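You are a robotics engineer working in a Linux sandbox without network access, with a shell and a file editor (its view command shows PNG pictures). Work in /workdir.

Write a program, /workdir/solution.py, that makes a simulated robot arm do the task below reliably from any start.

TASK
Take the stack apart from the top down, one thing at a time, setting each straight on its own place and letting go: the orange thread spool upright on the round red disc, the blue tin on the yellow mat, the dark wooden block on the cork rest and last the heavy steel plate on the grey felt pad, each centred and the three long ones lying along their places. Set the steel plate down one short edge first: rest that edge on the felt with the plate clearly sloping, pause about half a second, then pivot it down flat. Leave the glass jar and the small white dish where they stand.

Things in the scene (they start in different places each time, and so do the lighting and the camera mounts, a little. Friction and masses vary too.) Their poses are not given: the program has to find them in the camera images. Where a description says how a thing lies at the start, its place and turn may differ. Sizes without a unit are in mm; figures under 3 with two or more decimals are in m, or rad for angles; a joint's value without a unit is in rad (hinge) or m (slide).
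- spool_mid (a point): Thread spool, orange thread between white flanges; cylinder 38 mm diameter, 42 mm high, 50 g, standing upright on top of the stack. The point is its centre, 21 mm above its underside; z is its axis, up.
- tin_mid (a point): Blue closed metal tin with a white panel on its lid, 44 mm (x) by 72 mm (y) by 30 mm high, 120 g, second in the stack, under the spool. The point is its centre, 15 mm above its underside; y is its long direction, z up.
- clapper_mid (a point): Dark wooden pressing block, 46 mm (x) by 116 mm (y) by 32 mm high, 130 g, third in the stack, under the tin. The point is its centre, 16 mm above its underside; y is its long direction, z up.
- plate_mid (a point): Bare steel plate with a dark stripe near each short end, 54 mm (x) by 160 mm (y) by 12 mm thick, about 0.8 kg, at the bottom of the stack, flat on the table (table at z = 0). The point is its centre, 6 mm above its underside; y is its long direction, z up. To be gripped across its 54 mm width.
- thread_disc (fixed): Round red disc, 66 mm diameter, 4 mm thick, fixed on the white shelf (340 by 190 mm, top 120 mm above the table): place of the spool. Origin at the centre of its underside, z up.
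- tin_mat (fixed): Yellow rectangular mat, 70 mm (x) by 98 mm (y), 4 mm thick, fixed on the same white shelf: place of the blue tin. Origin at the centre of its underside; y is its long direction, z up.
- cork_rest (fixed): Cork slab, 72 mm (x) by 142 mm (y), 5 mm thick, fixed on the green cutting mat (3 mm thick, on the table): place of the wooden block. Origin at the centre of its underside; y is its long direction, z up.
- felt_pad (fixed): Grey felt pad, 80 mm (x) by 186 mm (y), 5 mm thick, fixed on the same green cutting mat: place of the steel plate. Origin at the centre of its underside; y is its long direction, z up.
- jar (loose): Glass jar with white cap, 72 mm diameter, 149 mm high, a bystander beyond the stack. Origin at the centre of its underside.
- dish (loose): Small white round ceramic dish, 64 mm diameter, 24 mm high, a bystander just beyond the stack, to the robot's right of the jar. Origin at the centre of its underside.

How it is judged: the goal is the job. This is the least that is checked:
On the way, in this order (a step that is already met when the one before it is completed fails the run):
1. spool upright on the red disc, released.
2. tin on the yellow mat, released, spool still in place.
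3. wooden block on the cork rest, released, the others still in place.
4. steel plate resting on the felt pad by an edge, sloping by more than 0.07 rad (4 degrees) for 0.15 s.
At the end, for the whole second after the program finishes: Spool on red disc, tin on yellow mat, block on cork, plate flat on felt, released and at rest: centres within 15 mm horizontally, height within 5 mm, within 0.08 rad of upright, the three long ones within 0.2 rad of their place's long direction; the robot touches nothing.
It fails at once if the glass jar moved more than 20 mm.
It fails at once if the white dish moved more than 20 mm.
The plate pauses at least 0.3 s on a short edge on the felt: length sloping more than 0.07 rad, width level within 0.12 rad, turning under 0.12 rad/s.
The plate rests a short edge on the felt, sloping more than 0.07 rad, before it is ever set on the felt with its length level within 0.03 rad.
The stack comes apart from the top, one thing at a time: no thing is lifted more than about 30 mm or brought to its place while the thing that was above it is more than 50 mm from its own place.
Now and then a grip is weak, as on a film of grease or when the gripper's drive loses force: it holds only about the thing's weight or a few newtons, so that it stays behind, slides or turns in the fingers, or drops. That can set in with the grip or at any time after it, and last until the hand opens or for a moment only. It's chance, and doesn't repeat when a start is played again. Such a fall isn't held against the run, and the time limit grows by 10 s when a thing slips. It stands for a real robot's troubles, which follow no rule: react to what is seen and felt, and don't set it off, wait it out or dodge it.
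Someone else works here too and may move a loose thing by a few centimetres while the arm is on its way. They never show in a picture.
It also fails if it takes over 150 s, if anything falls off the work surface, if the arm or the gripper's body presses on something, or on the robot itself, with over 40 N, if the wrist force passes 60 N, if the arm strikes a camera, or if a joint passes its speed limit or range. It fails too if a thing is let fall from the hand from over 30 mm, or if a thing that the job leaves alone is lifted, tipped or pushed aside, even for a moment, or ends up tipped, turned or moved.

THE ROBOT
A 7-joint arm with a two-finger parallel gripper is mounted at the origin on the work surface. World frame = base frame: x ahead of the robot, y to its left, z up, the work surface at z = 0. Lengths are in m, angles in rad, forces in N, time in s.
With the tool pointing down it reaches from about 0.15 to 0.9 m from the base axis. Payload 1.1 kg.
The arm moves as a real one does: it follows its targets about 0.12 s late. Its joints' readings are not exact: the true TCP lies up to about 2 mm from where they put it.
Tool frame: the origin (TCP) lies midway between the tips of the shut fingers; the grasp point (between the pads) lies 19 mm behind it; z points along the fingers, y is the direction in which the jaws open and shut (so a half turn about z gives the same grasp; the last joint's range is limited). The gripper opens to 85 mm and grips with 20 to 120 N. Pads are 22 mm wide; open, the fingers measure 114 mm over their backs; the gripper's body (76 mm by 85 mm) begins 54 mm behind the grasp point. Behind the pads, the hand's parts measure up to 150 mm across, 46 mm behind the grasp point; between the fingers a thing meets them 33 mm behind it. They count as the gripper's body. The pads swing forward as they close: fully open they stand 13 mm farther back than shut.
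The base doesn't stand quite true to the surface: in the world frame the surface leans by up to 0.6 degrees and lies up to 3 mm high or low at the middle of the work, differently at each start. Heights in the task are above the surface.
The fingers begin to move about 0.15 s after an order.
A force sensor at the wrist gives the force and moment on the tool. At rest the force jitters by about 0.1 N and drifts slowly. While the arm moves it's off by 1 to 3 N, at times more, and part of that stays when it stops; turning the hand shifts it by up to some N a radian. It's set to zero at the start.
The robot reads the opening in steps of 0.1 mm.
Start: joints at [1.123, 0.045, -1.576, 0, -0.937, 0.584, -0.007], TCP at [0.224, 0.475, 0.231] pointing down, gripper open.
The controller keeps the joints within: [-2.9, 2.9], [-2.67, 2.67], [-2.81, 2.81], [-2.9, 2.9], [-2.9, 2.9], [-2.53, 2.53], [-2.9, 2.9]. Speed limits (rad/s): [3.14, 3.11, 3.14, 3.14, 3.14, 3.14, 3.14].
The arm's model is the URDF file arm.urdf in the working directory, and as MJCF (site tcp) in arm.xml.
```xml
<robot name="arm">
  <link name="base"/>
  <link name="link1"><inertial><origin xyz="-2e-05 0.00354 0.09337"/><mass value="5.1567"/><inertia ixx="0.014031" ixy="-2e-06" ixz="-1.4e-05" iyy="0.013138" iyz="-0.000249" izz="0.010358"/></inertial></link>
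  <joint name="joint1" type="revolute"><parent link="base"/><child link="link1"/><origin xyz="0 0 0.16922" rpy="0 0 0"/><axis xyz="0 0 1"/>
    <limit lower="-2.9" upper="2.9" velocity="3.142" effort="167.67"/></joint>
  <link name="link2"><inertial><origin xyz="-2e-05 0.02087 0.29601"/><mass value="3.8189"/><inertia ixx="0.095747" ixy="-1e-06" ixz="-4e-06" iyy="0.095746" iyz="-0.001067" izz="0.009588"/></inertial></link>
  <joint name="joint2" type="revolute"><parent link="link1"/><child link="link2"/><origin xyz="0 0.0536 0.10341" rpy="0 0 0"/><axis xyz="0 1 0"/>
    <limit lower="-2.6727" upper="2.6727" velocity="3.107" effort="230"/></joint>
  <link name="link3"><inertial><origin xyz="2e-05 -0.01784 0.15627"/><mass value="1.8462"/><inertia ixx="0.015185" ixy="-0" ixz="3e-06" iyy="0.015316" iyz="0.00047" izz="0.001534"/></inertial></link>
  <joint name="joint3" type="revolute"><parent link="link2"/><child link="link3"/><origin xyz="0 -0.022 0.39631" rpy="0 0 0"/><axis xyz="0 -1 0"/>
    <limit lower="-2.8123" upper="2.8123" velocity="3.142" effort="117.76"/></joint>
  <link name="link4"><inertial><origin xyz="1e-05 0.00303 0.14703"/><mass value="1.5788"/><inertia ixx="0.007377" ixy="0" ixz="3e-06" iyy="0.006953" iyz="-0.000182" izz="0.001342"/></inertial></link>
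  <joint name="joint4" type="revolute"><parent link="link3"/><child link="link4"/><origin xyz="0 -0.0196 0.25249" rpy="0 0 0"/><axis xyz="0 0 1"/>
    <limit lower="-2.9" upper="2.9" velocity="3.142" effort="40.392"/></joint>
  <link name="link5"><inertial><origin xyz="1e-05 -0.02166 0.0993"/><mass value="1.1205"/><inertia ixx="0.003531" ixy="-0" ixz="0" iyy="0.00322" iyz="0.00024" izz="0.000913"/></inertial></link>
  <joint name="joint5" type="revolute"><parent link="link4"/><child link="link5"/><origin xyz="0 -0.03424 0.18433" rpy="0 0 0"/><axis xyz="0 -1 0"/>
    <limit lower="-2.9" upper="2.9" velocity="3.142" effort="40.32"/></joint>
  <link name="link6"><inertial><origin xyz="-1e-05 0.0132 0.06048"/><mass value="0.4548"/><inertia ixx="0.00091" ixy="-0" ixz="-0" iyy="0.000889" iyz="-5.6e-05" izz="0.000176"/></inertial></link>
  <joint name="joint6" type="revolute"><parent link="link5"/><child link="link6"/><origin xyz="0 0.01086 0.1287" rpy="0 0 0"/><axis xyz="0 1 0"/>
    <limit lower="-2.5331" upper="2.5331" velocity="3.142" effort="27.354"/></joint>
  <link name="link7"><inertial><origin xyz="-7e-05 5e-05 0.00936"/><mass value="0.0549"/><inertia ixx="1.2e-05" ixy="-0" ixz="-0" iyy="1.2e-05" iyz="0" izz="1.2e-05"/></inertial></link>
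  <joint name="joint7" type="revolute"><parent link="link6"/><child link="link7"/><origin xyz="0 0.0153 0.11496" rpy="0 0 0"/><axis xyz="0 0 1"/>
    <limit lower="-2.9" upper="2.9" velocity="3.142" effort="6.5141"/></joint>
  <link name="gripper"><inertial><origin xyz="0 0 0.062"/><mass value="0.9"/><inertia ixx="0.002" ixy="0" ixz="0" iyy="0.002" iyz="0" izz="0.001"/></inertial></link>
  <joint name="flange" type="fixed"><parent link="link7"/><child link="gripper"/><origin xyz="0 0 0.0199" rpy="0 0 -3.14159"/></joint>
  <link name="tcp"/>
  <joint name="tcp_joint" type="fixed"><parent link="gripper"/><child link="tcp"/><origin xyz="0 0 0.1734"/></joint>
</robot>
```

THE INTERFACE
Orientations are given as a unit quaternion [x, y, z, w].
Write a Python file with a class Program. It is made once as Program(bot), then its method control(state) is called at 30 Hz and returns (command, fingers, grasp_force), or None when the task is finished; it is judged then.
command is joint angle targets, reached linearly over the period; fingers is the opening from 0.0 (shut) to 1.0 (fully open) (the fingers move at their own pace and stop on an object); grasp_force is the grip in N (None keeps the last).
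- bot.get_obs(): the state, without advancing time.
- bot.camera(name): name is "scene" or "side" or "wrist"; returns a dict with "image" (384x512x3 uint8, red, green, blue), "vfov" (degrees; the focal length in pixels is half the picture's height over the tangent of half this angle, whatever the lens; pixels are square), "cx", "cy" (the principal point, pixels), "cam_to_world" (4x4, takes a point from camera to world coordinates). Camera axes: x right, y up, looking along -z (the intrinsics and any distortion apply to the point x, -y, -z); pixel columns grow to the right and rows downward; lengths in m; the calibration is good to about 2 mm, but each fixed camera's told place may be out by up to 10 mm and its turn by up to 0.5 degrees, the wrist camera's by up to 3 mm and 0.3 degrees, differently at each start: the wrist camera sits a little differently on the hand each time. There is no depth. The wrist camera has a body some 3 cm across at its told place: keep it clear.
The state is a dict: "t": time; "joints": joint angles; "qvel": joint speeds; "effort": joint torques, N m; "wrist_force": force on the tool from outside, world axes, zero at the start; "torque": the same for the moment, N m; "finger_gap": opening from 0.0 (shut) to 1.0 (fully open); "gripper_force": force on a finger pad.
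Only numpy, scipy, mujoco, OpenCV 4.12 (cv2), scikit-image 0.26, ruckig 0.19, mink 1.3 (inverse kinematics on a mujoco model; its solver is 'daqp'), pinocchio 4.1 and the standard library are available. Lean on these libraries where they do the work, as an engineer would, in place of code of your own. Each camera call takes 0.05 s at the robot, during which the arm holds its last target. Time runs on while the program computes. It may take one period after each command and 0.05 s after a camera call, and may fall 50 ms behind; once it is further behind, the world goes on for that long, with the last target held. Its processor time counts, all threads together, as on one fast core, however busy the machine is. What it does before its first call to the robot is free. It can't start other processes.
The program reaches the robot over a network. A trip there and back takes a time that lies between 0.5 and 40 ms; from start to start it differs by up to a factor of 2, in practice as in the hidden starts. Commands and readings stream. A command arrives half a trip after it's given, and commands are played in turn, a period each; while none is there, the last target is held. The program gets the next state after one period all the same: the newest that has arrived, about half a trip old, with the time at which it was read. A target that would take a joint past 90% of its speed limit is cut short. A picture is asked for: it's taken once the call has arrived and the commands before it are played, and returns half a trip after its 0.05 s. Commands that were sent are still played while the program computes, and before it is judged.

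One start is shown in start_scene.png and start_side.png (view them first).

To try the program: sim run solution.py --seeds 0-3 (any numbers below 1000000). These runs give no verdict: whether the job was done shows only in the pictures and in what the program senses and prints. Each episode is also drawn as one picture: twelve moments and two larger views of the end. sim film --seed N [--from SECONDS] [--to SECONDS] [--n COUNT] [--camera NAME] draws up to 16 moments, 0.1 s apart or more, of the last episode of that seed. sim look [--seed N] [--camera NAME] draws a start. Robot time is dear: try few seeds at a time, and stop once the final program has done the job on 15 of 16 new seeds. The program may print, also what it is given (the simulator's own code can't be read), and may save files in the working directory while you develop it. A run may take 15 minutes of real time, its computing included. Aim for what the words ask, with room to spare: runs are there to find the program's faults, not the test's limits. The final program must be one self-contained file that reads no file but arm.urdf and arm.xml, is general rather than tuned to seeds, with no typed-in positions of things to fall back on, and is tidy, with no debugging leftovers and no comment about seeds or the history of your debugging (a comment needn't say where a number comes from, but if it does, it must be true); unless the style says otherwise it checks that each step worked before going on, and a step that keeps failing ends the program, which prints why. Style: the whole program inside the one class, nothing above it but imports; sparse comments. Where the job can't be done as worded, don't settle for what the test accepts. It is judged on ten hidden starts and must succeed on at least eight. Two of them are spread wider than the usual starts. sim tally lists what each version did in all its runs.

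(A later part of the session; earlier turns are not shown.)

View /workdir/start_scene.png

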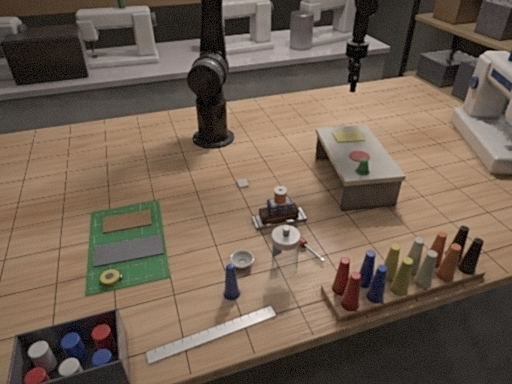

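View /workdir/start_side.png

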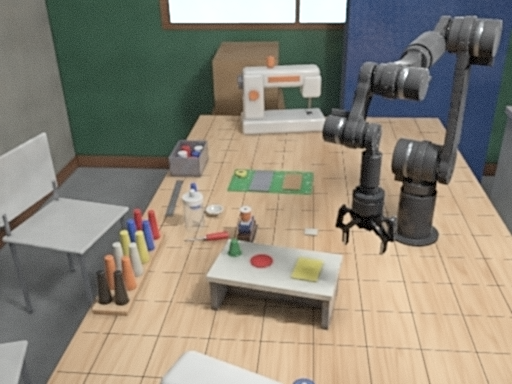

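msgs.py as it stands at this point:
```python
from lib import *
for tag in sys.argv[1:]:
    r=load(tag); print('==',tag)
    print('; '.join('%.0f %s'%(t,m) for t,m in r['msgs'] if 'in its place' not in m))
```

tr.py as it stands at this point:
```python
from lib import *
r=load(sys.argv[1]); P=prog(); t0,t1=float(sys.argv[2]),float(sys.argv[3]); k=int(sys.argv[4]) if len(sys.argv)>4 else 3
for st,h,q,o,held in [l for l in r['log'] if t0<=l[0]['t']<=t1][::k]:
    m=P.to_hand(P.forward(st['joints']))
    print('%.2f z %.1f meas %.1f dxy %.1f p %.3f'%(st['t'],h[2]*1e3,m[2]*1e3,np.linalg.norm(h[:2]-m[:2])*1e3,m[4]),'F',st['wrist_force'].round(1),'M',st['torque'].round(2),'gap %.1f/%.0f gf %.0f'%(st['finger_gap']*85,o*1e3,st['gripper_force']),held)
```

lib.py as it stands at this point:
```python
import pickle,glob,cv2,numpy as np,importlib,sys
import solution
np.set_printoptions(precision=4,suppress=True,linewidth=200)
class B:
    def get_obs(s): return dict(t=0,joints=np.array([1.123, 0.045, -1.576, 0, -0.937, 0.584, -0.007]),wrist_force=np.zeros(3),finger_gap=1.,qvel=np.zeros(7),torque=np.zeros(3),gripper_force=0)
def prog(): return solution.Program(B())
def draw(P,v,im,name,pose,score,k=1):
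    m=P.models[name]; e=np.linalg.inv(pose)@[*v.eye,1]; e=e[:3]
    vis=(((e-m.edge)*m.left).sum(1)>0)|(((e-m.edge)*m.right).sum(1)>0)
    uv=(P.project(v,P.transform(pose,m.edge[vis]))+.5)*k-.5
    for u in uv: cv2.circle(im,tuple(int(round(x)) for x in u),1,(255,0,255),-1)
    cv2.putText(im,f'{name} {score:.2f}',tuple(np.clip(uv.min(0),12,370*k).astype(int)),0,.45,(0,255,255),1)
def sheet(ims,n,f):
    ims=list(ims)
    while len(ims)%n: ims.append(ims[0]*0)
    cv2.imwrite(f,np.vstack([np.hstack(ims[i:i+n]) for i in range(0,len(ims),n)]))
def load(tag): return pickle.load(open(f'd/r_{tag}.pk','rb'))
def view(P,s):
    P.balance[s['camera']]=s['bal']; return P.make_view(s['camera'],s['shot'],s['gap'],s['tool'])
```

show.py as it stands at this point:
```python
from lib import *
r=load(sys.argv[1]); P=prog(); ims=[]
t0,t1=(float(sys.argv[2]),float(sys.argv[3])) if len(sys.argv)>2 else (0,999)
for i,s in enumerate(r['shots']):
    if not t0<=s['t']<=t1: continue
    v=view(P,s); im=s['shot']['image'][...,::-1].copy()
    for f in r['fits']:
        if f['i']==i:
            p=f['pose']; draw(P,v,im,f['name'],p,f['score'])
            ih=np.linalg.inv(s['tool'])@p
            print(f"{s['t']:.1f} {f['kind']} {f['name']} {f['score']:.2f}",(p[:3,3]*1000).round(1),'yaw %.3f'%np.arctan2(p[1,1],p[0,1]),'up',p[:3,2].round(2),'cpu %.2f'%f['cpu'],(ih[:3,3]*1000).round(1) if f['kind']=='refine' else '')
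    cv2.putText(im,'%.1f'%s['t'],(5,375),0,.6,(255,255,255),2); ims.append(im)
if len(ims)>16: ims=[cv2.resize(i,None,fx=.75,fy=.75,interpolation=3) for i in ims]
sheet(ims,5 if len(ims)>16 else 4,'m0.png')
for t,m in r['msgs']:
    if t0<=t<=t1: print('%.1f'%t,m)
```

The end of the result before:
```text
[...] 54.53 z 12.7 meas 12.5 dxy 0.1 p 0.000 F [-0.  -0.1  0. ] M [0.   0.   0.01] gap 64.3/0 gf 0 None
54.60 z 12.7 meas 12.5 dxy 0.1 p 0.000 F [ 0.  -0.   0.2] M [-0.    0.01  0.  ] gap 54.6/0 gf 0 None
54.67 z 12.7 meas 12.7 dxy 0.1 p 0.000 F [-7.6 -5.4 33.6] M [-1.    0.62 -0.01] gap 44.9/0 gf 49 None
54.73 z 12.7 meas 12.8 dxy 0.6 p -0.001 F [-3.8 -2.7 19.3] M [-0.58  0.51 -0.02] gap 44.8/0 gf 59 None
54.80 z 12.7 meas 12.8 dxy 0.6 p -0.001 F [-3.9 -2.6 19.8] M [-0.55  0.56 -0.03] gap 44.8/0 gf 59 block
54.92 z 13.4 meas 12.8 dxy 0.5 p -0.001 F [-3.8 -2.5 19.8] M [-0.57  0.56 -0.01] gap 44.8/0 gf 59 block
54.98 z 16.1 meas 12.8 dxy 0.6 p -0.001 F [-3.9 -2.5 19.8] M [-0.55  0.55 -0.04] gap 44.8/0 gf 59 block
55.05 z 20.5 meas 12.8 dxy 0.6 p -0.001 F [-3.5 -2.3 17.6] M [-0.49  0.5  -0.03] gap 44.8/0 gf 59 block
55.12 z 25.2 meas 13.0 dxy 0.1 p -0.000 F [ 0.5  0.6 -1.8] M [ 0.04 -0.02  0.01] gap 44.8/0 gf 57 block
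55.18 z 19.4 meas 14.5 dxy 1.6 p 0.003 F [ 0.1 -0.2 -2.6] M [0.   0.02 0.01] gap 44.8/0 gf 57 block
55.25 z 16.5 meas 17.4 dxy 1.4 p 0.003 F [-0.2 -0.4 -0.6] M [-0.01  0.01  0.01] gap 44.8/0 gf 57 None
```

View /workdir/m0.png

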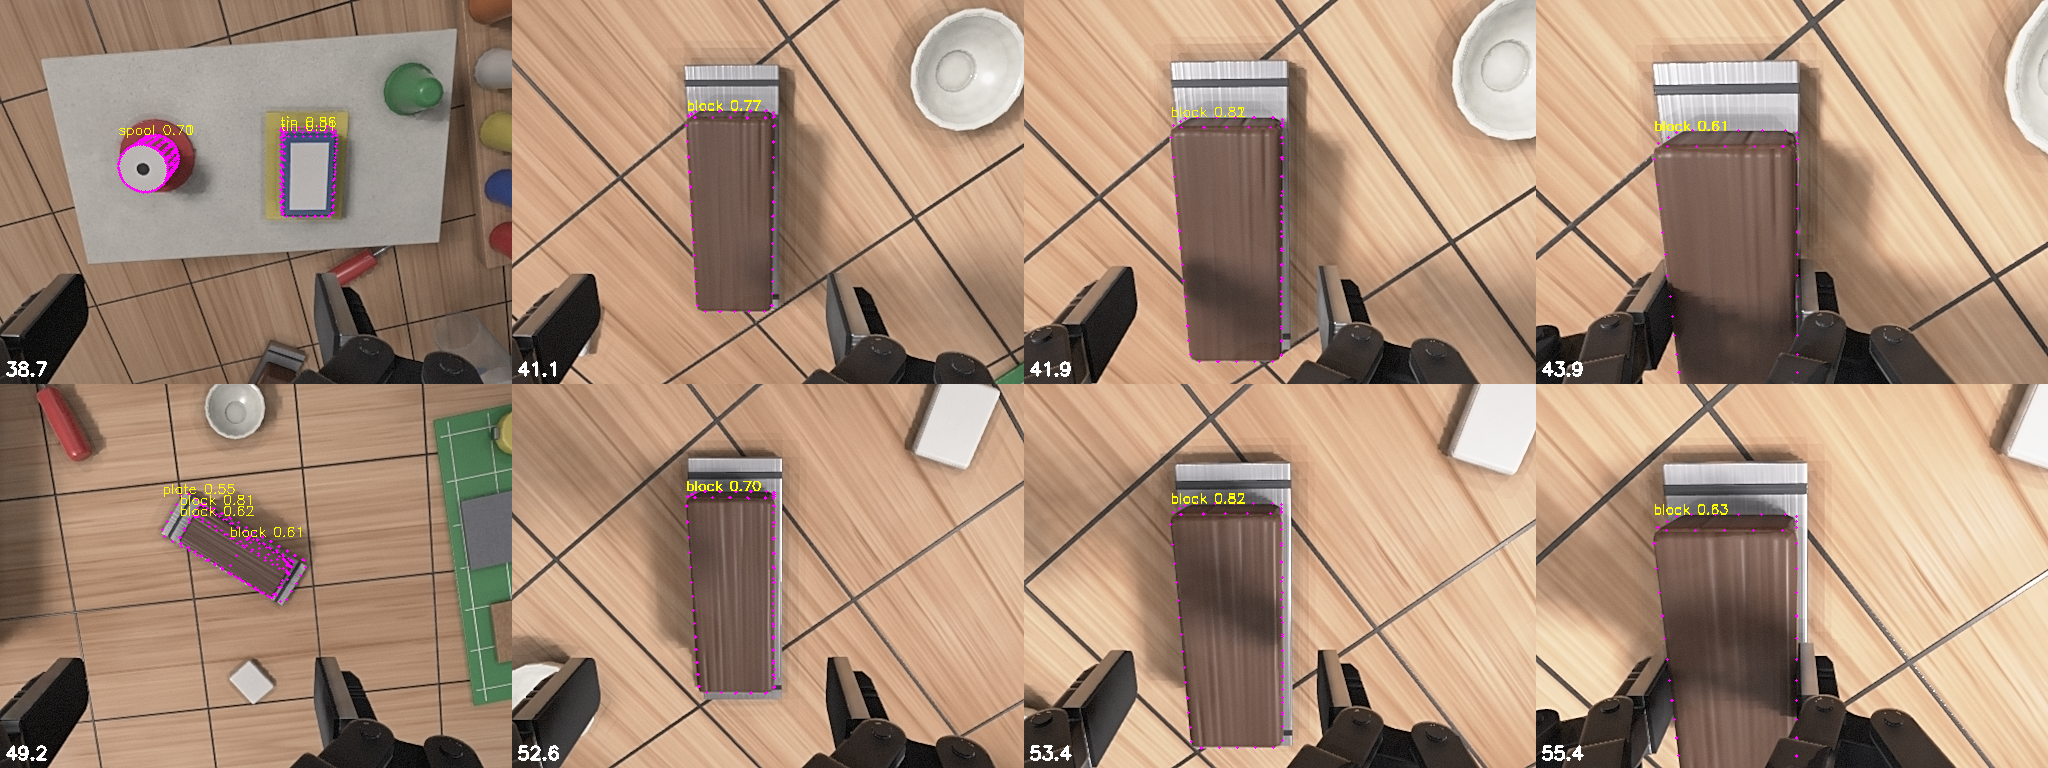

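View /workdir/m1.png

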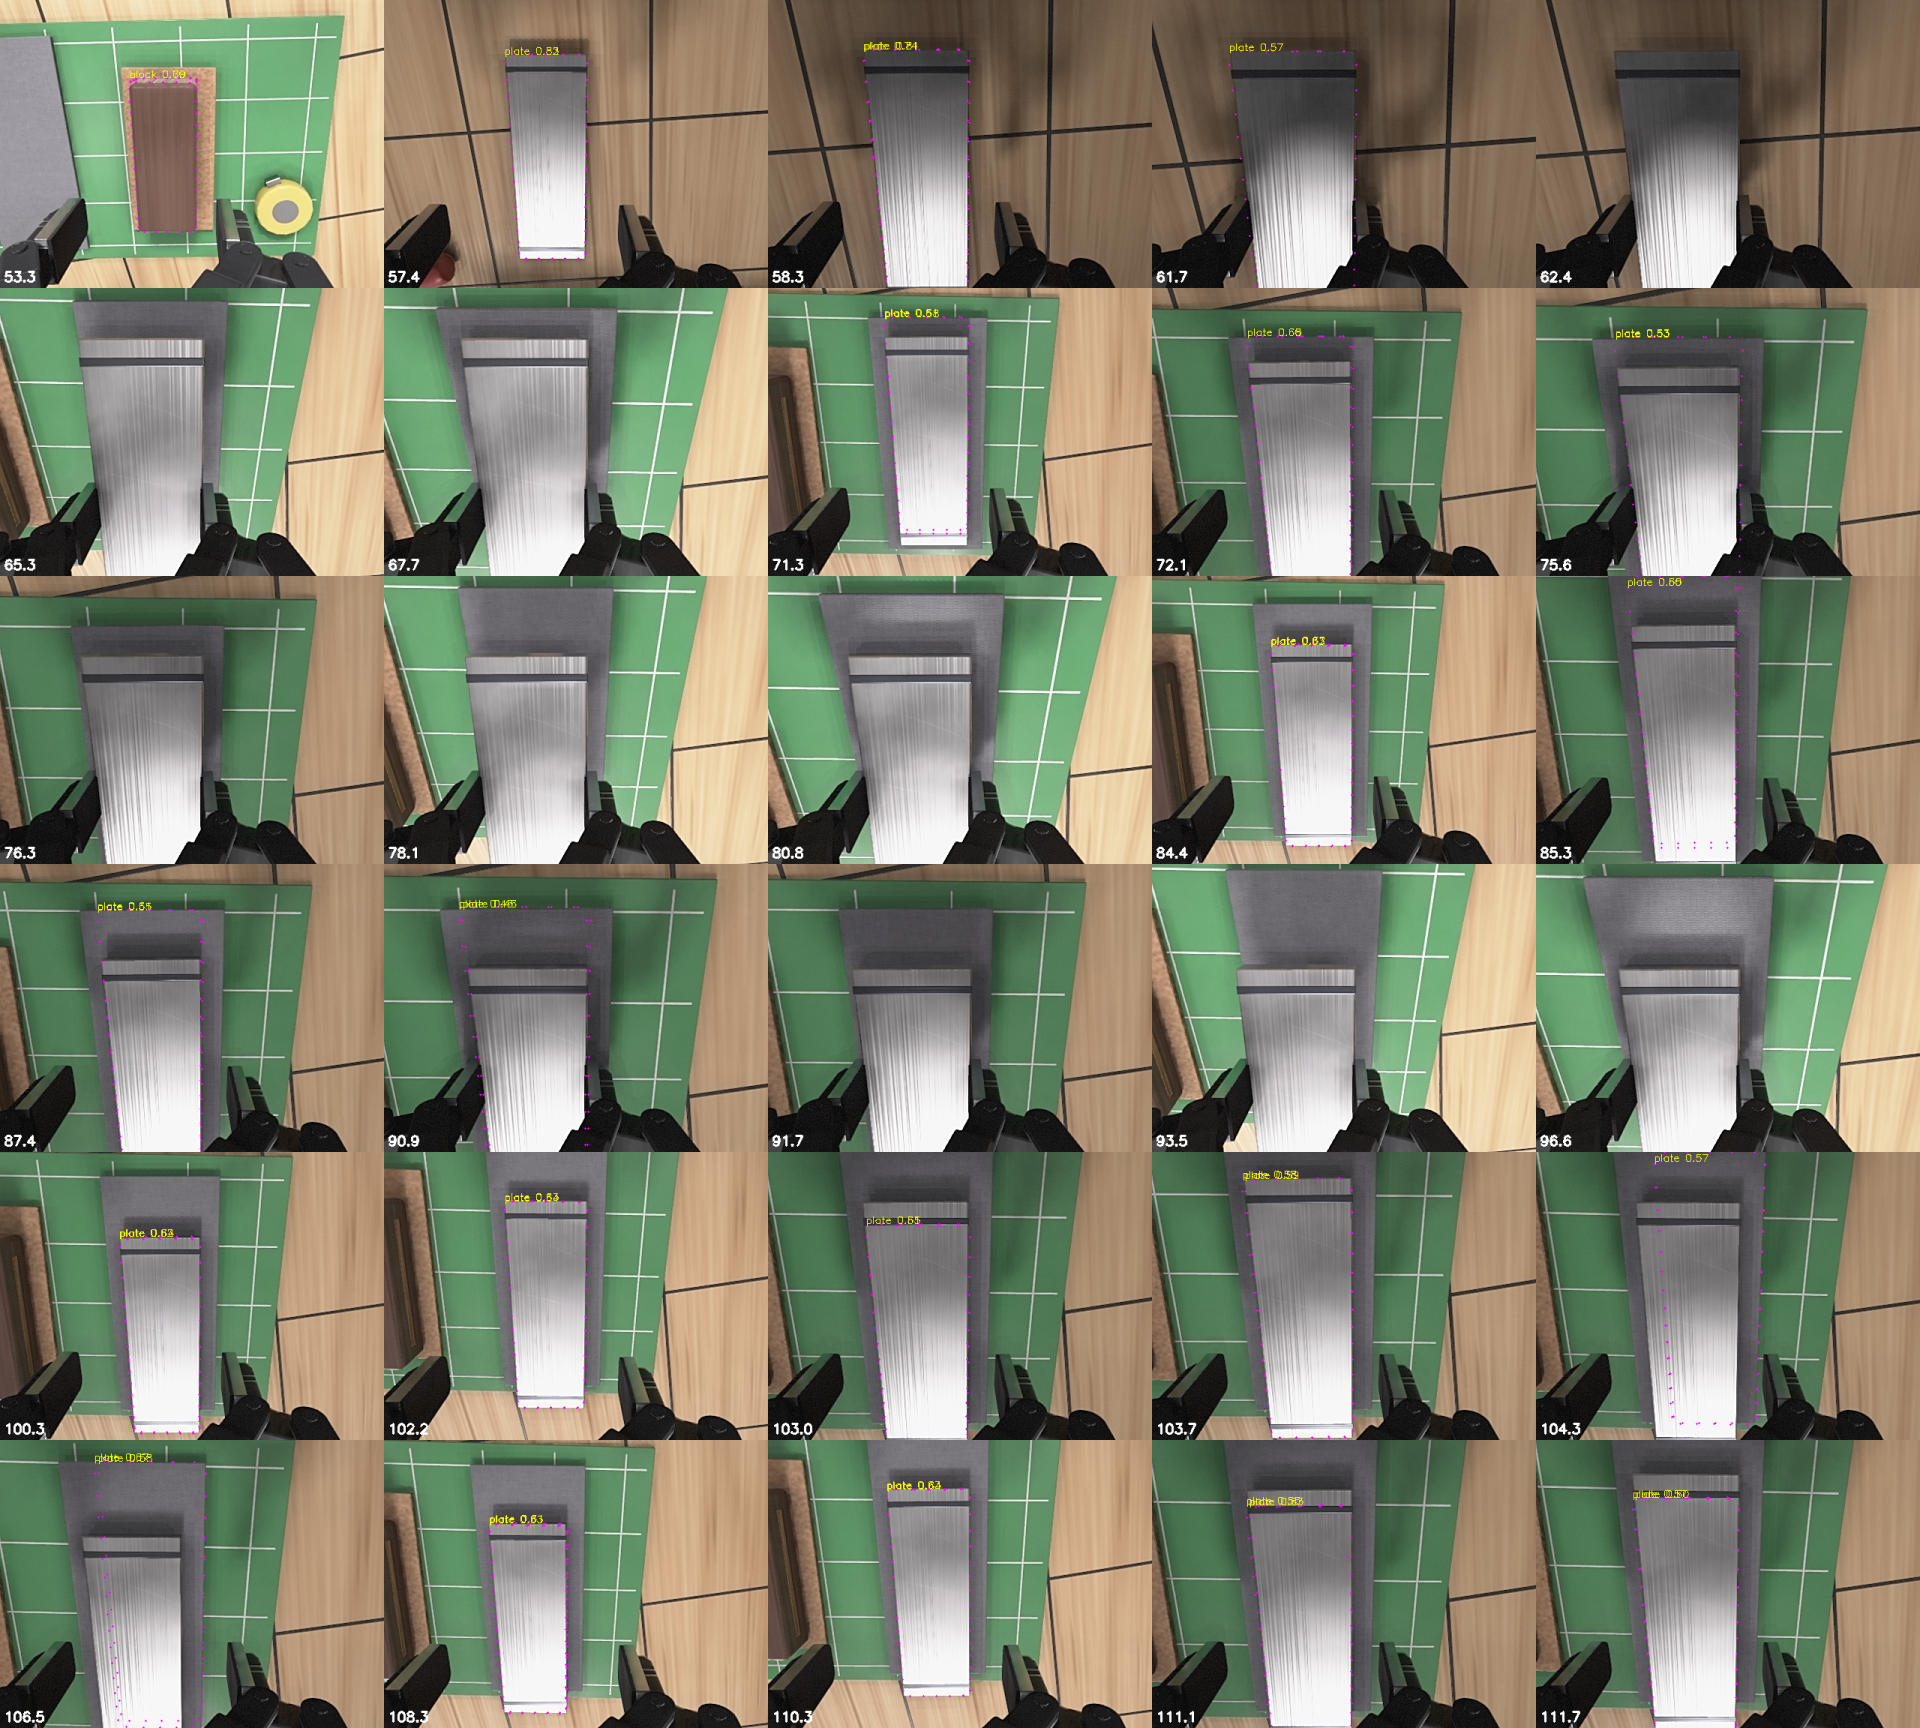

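```bash
cd /workdir; python msgs.py 33412; python tr.py 33412 29 32 2; python - <<'E'
from lib import *
P=prog()
for tag,t in (('29625',57.4),('23899',63.9)):
    r=load(tag)
    f=[f for f in r['fits'] if abs(r['shots'][f['i']]['t']-t)<.1][-1]; v=view(P,r['shots'][f['i']])
    ys=np.arange(-.084,.085,.001); pts=np.array([[(x,y,.006) for x in np.linspace(-.015,.015,9)] for y in ys])
    L=P.sample(v.lab[...,0].copy(),P.project(v,P.transform(f['pose'],pts))).mean(1)
    print([(int(round(y*1e3)),int(l)) for y,l in zip(ys,L) if abs(y)>.06])
E
python show.py 33412 8 60 | grep -v refine
```

View /workdir/m0.png

```text
== 33412
19 hold (0.88, 0, 1.0) (0.0, 0.0); 21 hold (0.7, 0, 1.0) (0.0, 0.0); 23 lower miss -1.2; 25 placed? spool True off [1.5 0.6] ang -0.257; 30 hold (0.2, 16, 0.2) (np.float64(0.01784607772845546), 3.143300143086094e-17); 30 hold tin (0.2, 16, 0.2) slid 17.8 turn 0.00; 30 tin: it doesn't sit right in the fingers; 34 lower miss -25.5; 44 hold (0.95, 0, 1.0) (0.0, 0.0); 47 hold (0.68, 0, 1.0) (0.0, 0.0); 49 lower miss -2.8; 51 placed? tin True off [0.3 2.2] ang 0.000; 52 placed? spool True off [1.5 0.3] ang -0.257; 52 placed? tin True off [1.6 2.2] ang 0.000; 55 the block has moved; 58 hold (0.99, 0, 1.0) (0.0, 0.0); 61 hold (0.73, 0, 1.0) (0.0, 0.0); 63 lower miss 1.7; 64 placed? block True off [-1.7  0.3] ang 0.003; 70 lower miss 2.1; 72 hold (0.99, 0, 1.0) (0.0, 0.0); 75 hold (0.76, 0, 1.0) (0.0, 0.0); 77 lower miss 1.5; 77 hold (0.74, 0, 1.0) (0.0, 0.0); 81 placed? plate True off [-1. -1.] ang 0.002; 85 placed? block True off [ 1.  -1.4] ang -0.001; 85 placed? plate False off [ -2.7 -13.8] ang 0.002; 86 placed? plate False off [-14.2 -12.2] ang -0.004; 89 lower miss 2.3; 91 hold (0.79, 2, 0.9) (0.0, 0.0); 93 hold (0.68, 0, 1.0) (0.0, 0.0); 95 lower miss -0.7; 95 hold (0.72, 0, 1.0) (0.0, 0.0); 99 placed? plate False off [10.9 10.8] ang 0.002; 102 lower miss 2.3; 104 hold (0.99, 0, 1.0) (0.0, 0.0); 106 hold (0.83, 0, 1.0) (0.0, 0.0); 108 lower miss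 0.9; 108 hold (0.8, 0, 1.0) (0.0, 0.0); 112 placed? plate False off [  0.7 -12.6] ang -0.000; 113 the plate has moved; 115 lower miss 2.3; 117 hold (0.92, 0, 1.0) (0.0, 0.0); 119 hold (0.73, 0, 1.0) (0.0, 0.0); 122 lower miss -1.7; 122 hold (0.78, 0, 1.0) (0.0, 0.0); 126 placed? plate False off [ 2.6 13.3] ang -0.008; 129 lower miss 2.1; 130 hold (0.99, 0, 1.0) (0.0, 0.0); 132 hold (0.83, 0, 1.0) (0.0, 0.0); 136 lower miss -10.5; 136 hold (0.58, 0, 1.0) (0.0, 0.0); 140 placed? plate True off [ 2.6 -4.3] ang -0.000; 142 placed? block True off [ 1.  -1.2] ang 0.009; 142 placed? plate True off [ 2.9 -3.8] ang -0.000; 145 placed? spool True off [1.4 0.6] ang -0.257; 145 placed? tin True off [1.7 2. ] ang 0.000; 145 done
29.01 z 52.8 meas 52.6 dxy 0.3 p 0.000 F [-0.1  0.4 -0.1] M [0.01 0.01 0.  ] gap 68.0/68 gf 0 None
29.07 z 52.8 meas 52.6 dxy 0.1 p 0.000 F [0.1 0.3 0.2] M [-0.    0.01  0.02] gap 68.0/0 gf 0 None
29.14 z 52.8 meas 52.7 dxy 0.1 p -0.000 F [0.1 0.5 0.1] M [ 0.01 -0.   -0.  ] gap 68.0/0 gf 0 None
29.21 z 52.8 meas 52.7 dxy 0.0 p -0.000 F [0.1 0.5 0.1] M [ 0.02 -0.01  0.01] gap 68.0/0 gf 0 None
29.27 z 52.8 meas 52.7 dxy 0.0 p -0.000 F [-0.1  0.4 -0.1] M [-0.    0.01  0.  ] gap 63.3/0 gf 0 None
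29.34 z 52.8 meas 52.7 dxy 0.0 p -0.000 F [-0.   0.4 -0. ] M [ 0.   -0.01 -0.  ] gap 53.8/0 gf 0 None
29.41 z 52.8 meas 52.7 dxy 0.1 p -0.000 F [-3.1  2.1  3.8] M [ 0.25  0.43 -0.01] gap 43.8/0 gf 2 None
29.48 z 52.8 meas 52.9 dxy 0.5 p -0.001 F [-1.6 -0.3 13.2] M [-0.03  0.45 -0.01] gap 42.9/0 gf 50 None
29.54 z 52.8 meas 52.9 dxy 0.5 p -0.001 F [-1.8 -0.3 13.4] M [-0.02  0.52 -0.01] gap 42.9/0 gf 50 None
29.67 z 53.0 meas 52.8 dxy 0.5 p -0.001 F [0.3 0.  1.8] M [-0.01 -0.03 -0.01] gap 42.9/0 gf 48 tin
29.73 z 54.6 meas 52.7 dxy 0.4 p -0.001 F [ 0.3  0.1 -0.5] M [ 0.03 -0.03  0.  ] gap 43.7/0 gf 6 tin
29.80 z 58.3 meas 52.7 dxy 0.4 p -0.001 F [ 0.1  0.2 -0.5] M [-0.01  0.01  0.  ] gap 43.8/0 gf 5 tin
29.87 z 63.0 meas 52.7 dxy 0.3 p -0.001 F [0.8 0.2 0.1] M [ 0.   -0.07 -0.01] gap 43.8/0 gf 4 tin
29.93 z 67.4 meas 53.2 dxy 1.6 p 0.001 F [ 0.1 -0.2 -1. ] M [-0.02 -0.02  0.01] gap 43.8/0 gf 4 tin
30.00 z 70.1 meas 56.7 dxy 2.8 p 0.003 F [ 0.1 -0.4 -0.3] M [-0.02 -0.02 -0.01] gap 43.8/0 gf 4 tin
30.07 z 70.8 meas 62.1 dxy 2.1 p 0.002 F [-0.5  0.3 -0.1] M [ 0.04  0.03 -0.  ] gap 43.8/0 gf 3 tin
30.13 z 70.8 meas 66.9 dxy 0.6 p 0.000 F [-0.8 -0.   0.1] M [-0.    0.02 -0.01] gap 43.7/0 gf 3 tin
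30.20 z 70.8 meas 69.6 dxy 0.3 p -0.001 F [ 0.   0.3 -0.4] M [0.01 0.   0.  ] gap 43.7/0 gf 4 tin
30.27 z 70.8 meas 70.4 dxy 0.4 p -0.001 F [ 0.5  0.1 -0.4] M [-0.01 -0.05  0.02] gap 43.7/0 gf 4 tin
30.33 z 70.8 meas 70.4 dxy 0.2 p -0.001 F [ 0.4  0.4 -0.3] M [-0.01 -0.06 -0.  ] gap 43.7/0 gf 5 None
30.46 z 70.8 meas 70.4 dxy 0.1 p -0.000 F [ 0.5  0.3 -0.5] M [ 0.01 -0.04 -0.  ] gap 43.7/0 gf 4 None
30.52 z 70.8 meas 70.5 dxy 0.2 p 0.000 F [ 0.5  0.2 -0.8] M [ 0.03 -0.04  0.01] gap 43.7/0 gf 4 None
30.59 z 70.8 meas 70.5 dxy 0.2 p 0.000 F [ 0.3  0.3 -0.7] M [ 0.   -0.03 -0.  ] gap 43.7/0 gf 4 None
30.66 z 70.8 meas 70.5 dxy 0.2 p 0.000 F [ 0.2  0.4 -0.8] M [-0.   -0.02 -0.01] gap 43.7/0 gf 4 None
30.73 z 70.8 meas 70.6 dxy 0.2 p 0.000 F [ 0.3  0.4 -0.7] M [ 0.01 -0.02 -0.01] gap 43.7/0 gf 4 None
30.79 z 70.8 meas 70.6 dxy 0.2 p 0.000 F [ 0.2  0.3 -0.7] M [ 0.01 -0.01 -0.  ] gap 43.7/0 gf 4 None
30.86 z 70.8 meas 70.6 dxy 0.2 p 0.000 F [ 0.2  0.4 -0.8] M [ 0.01 -0.    0.  ] gap 43.7/0 gf 4 None
30.93 z 70.3 meas 70.7 dxy 0.2 p 0.000 F [ 0.1  0.5 -0.6] M [ 0.03 -0.    0.01] gap 43.7/0 gf 4 None
30.99 z 69.8 meas 70.7 dxy 0.2 p 0.000 F [-0.1  0.4 -0.7] M [0.03 0.03 0.01] gap 43.7/0 gf 4 None
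31.06 z 69.2 meas 70.7 dxy 0.2 p 0.000 F [-0.1  0.5 -0.6] M [ 0.01  0.02 -0.01] gap 43.7/0 gf 4 None
31.12 z 68.7 meas 70.7 dxy 0.2 p 0.000 F [-0.1  0.4 -0.5] M [0.04 0.02 0.01] gap 43.7/0 gf 4 None
31.19 z 68.2 meas 70.7 dxy 0.2 p 0.000 F [ 0.   0.4 -0.7] M [ 0.02  0.01 -0.01] gap 43.7/0 gf 4 None
31.26 z 67.6 meas 70.8 dxy 0.0 p -0.000 F [-0.3  0.2 -0.7] M [0.   0.05 0.01] gap 43.7/0 gf 4 None
31.32 z 67.1 meas 70.9 dxy 0.8 p -0.001 F [-0.3  0.2 -0.5] M [0.   0.04 0.  ] gap 43.7/0 gf 4 None
31.39 z 66.6 meas 71.0 dxy 1.6 p -0.002 F [-0.3  0.  -0.5] M [-0.02  0.04  0.01] gap 43.7/0 gf 4 None
31.46 z 66.0 meas 70.8 dxy 2.1 p -0.002 F [-0.5  0.3  0.6] M [0.04 0.06 0.  ] gap 43.7/0 gf 5 None
31.52 z 65.5 meas 69.9 dxy 2.0 p -0.002 F [ 0.5 -0.3  0.7] M [-0.04 -0.08 -0.01] gap 43.7/0 gf 5 None
31.59 z 65.0 meas 68.6 dxy 1.5 p -0.002 F [ 0.4 -0.4  0.2] M [-0.04 -0.07  0.01] gap 43.7/0 gf 6 None
31.66 z 64.4 meas 67.3 dxy 0.7 p -0.001 F [-0.2  0.2  1. ] M [-0.03 -0.08  0.01] gap 43.7/0 gf 6 None
31.73 z 63.9 meas 66.1 dxy 0.3 p -0.000 F [0.3 0.1 0.5] M [-0.03 -0.07  0.01] gap 43.7/0 gf 5 None
31.79 z 63.4 meas 65.2 dxy 0.2 p -0.000 F [ 0.3 -0.1  0.2] M [-0.04 -0.05 -0.01] gap 43.7/0 gf 5 None
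31.86 z 62.8 meas 64.4 dxy 0.0 p -0.000 F [ 0.4 -0.2  0.4] M [-0.04 -0.07  0.  ] gap 43.7/0 gf 4 None
31.93 z 62.3 meas 63.7 dxy 0.0 p -0.000 F [ 0.3 -0.4  0.4] M [-0.04 -0.07  0.  ] gap 43.7/0 gf 4 None
31.99 z 61.8 meas 63.1 dxy 0.0 p -0.000 F [ 0.6 -0.5  0.7] M [-0.04 -0.06  0.02] gap 43.7/0 gf 4 None
[(-84, 49), (-83, 49), (-82, 47), (-81, 39), (-80, 93), (-79, 100), (-78, 100), (-77, 100), (-76, 100), (-75, 100), (-74, 100), (-73, 93), (-72, 85), (-71, 78), (-70, 65), (-69, 89), (-68, 100), (-67, 100), (-66, 100), (-65, 100), (-64, 100), (-63, 100), (-62, 100), (-61, 100), (60, 50), (61, 50), (62, 50), (63, 50), (64, 50), (65, 49), (66, 49), (67, 49), (68, 50), (69, 51), (70, 21), (71, 20), (72, 22), (73, 45), (74, 48), (75, 47), (76, 48), (77, 48), (78, 48), (79, 48), (80, 40), (81, 29), (82, 30), (83, 30), (84, 29)]
[(-84, 52), (-83, 52), (-82, 53), (-81, 49), (-80, 42), (-79, 43), (-78, 43), (-77, 43), (-76, 44), (-75, 45), (-74, 44), (-73, 28), (-72, 22), (-71, 21), (-70, 36), (-69, 46), (-68, 46), (-67, 45), (-66, 45), (-65, 45), (-64, 45), (-63, 45), (-62, 45), (-61, 45), (60, 55), (61, 55), (62, 55), (63, 55), (64, 55), (65, 55), (66, 54), (67, 57), (68, 35), (69, 34), (70, 34), (71, 33), (72, 46), (73, 56), (74, 55), (75, 55), (76, 55), (77, 55), (78, 55), (79, 62), (80, 44), (81, 50), (82, 51), (83, 49), (84, 51)]
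8.7 search felt 0.92 [ 495.  -300.     5.5] yaw -1.726 up [0. 0. 1.] cpu 0.05 
11.6 search spool 0.73 [494.1 -16.   95.9] yaw 1.571 up [0. 0. 1.] cpu 0.05 
11.6 search tin 0.55 [485.3 -19.4  59.9] yaw -2.073 up [0. 0. 1.] cpu 0.03 
11.6 search block 0.51 [498.6 -22.8  28.9] yaw -2.059 up [0. 0. 1.] cpu 0.02 
11.6 search plate 0.57 [490.9 -19.4   6.9] yaw -2.064 up [0. 0. 1.] cpu 0.02 
12.6 search jar 0.78 [783.1  36.8 132. ] yaw 1.571 up [0. 0. 1.] cpu 0.03 
12.6 search dish 0.92 [683.2 -99.5  12. ] yaw 1.571 up [0. 0. 1.] cpu 0.02 
15.0 search spool 0.72 [492.7 -16.3  95.9] yaw 1.571 up [0. 0. 1.] cpu 0.03 
15.8 search spool 0.72 [492.6 -16.3  95.9] yaw 1.571 up [0. 0. 1.] cpu 0.03 
24.9 search spool 0.61 [572.6 235.5 145.9] yaw -1.767 up [0. 0. 1.] cpu 0.03 
26.8 search tin 0.80 [489.6 -21.3  59.9] yaw -2.091 up [0. 0. 1.] cpu 0.05 
27.6 search tin 0.77 [489.6 -21.   59.9] yaw -2.096 up [0. 0. 1.] cpu 0.05 
38.1 search block 0.40 [502.5  -0.5  28.9] yaw -2.103 up [0. 0. 1.] cpu 0.03 
38.1 search plate 0.70 [492.  -20.4   6.9] yaw -2.058 up [0. 0. 1.] cpu 0.03 
38.1 search tin 0.91 [491.6 -23.2  59.9] yaw -2.090 up [0. 0. 1.] cpu 0.04 
38.1 search tin 0.49 [501.1 -10.3  80.9] yaw 1.079 up [-0.47 -0.88  0.  ] cpu 0.05 
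38.1 search tin 0.51 [491.8 -23.7  66.9] yaw 0.978 up [ 0.83 -0.56  0.  ] cpu 0.06 
38.1 search tin 0.81 [491.6 -23.2  59.9] yaw 1.052 up [ 0.  0. -1.] cpu 0.03 
40.6 search tin 0.78 [490.4 -21.6  59.9] yaw -2.090 up [0. 0. 1.] cpu 0.04 
41.4 search tin 0.77 [490.6 -21.4  59.9] yaw -2.090 up [0. 0. 1.] cpu 0.05 
50.6 search tin 0.76 [444.7 261.6 142. ] yaw -1.767 up [ 0. -0.  1.] cpu 0.05 
52.0 search spool 0.69 [572.5 235.2 145.9] yaw -1.767 up [-0. -0.  1.] cpu 0.02 
52.0 search tin 0.66 [446.1 261.7 142. ] yaw -1.767 up [ 0. -0.  1.] cpu 0.04 
54.3 search block 0.73 [491.1 -19.5  28.9] yaw -2.086 up [0. 0. 1.] cpu 0.05 
55.1 search block 0.72 [489.2 -23.   28.9] yaw -2.086 up [0. 0. 1.] cpu 0.06 
55.7 search block 0.73 [489.6 -22.5  28.9] yaw -2.086 up [0. 0. 1.] cpu 0.06 
18.8 hold (0.88, 0, 1.0) (0.0, 0.0)
21.1 hold (0.7, 0, 1.0) (0.0, 0.0)
23.5 lower miss -1.2
24.9 placed? spool True off [1.5 0.6] ang -0.257
24.9 the spool is in its place
30.3 hold (0.2, 16, 0.2) (np.float64(0.01784607772845546), 3.143300143086094e-17)
30.3 hold tin (0.2, 16, 0.2) slid 17.8 turn 0.00
30.3 tin: it doesn't sit right in the fingers
34.5 lower miss -25.5
44.1 hold (0.95, 0, 1.0) (0.0, 0.0)
46.6 hold (0.68, 0, 1.0) (0.0, 0.0)
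49.2 lower miss -2.8
50.6 placed? tin True off [0.3 2.2] ang 0.000
50.6 the tin is in its place
52.0 placed? spool True off [1.5 0.3] ang -0.257
52.0 placed? tin True off [1.6 2.2] ang 0.000
55.1 the block has moved
58.5 hold (0.99, 0, 1.0) (0.0, 0.0)
```

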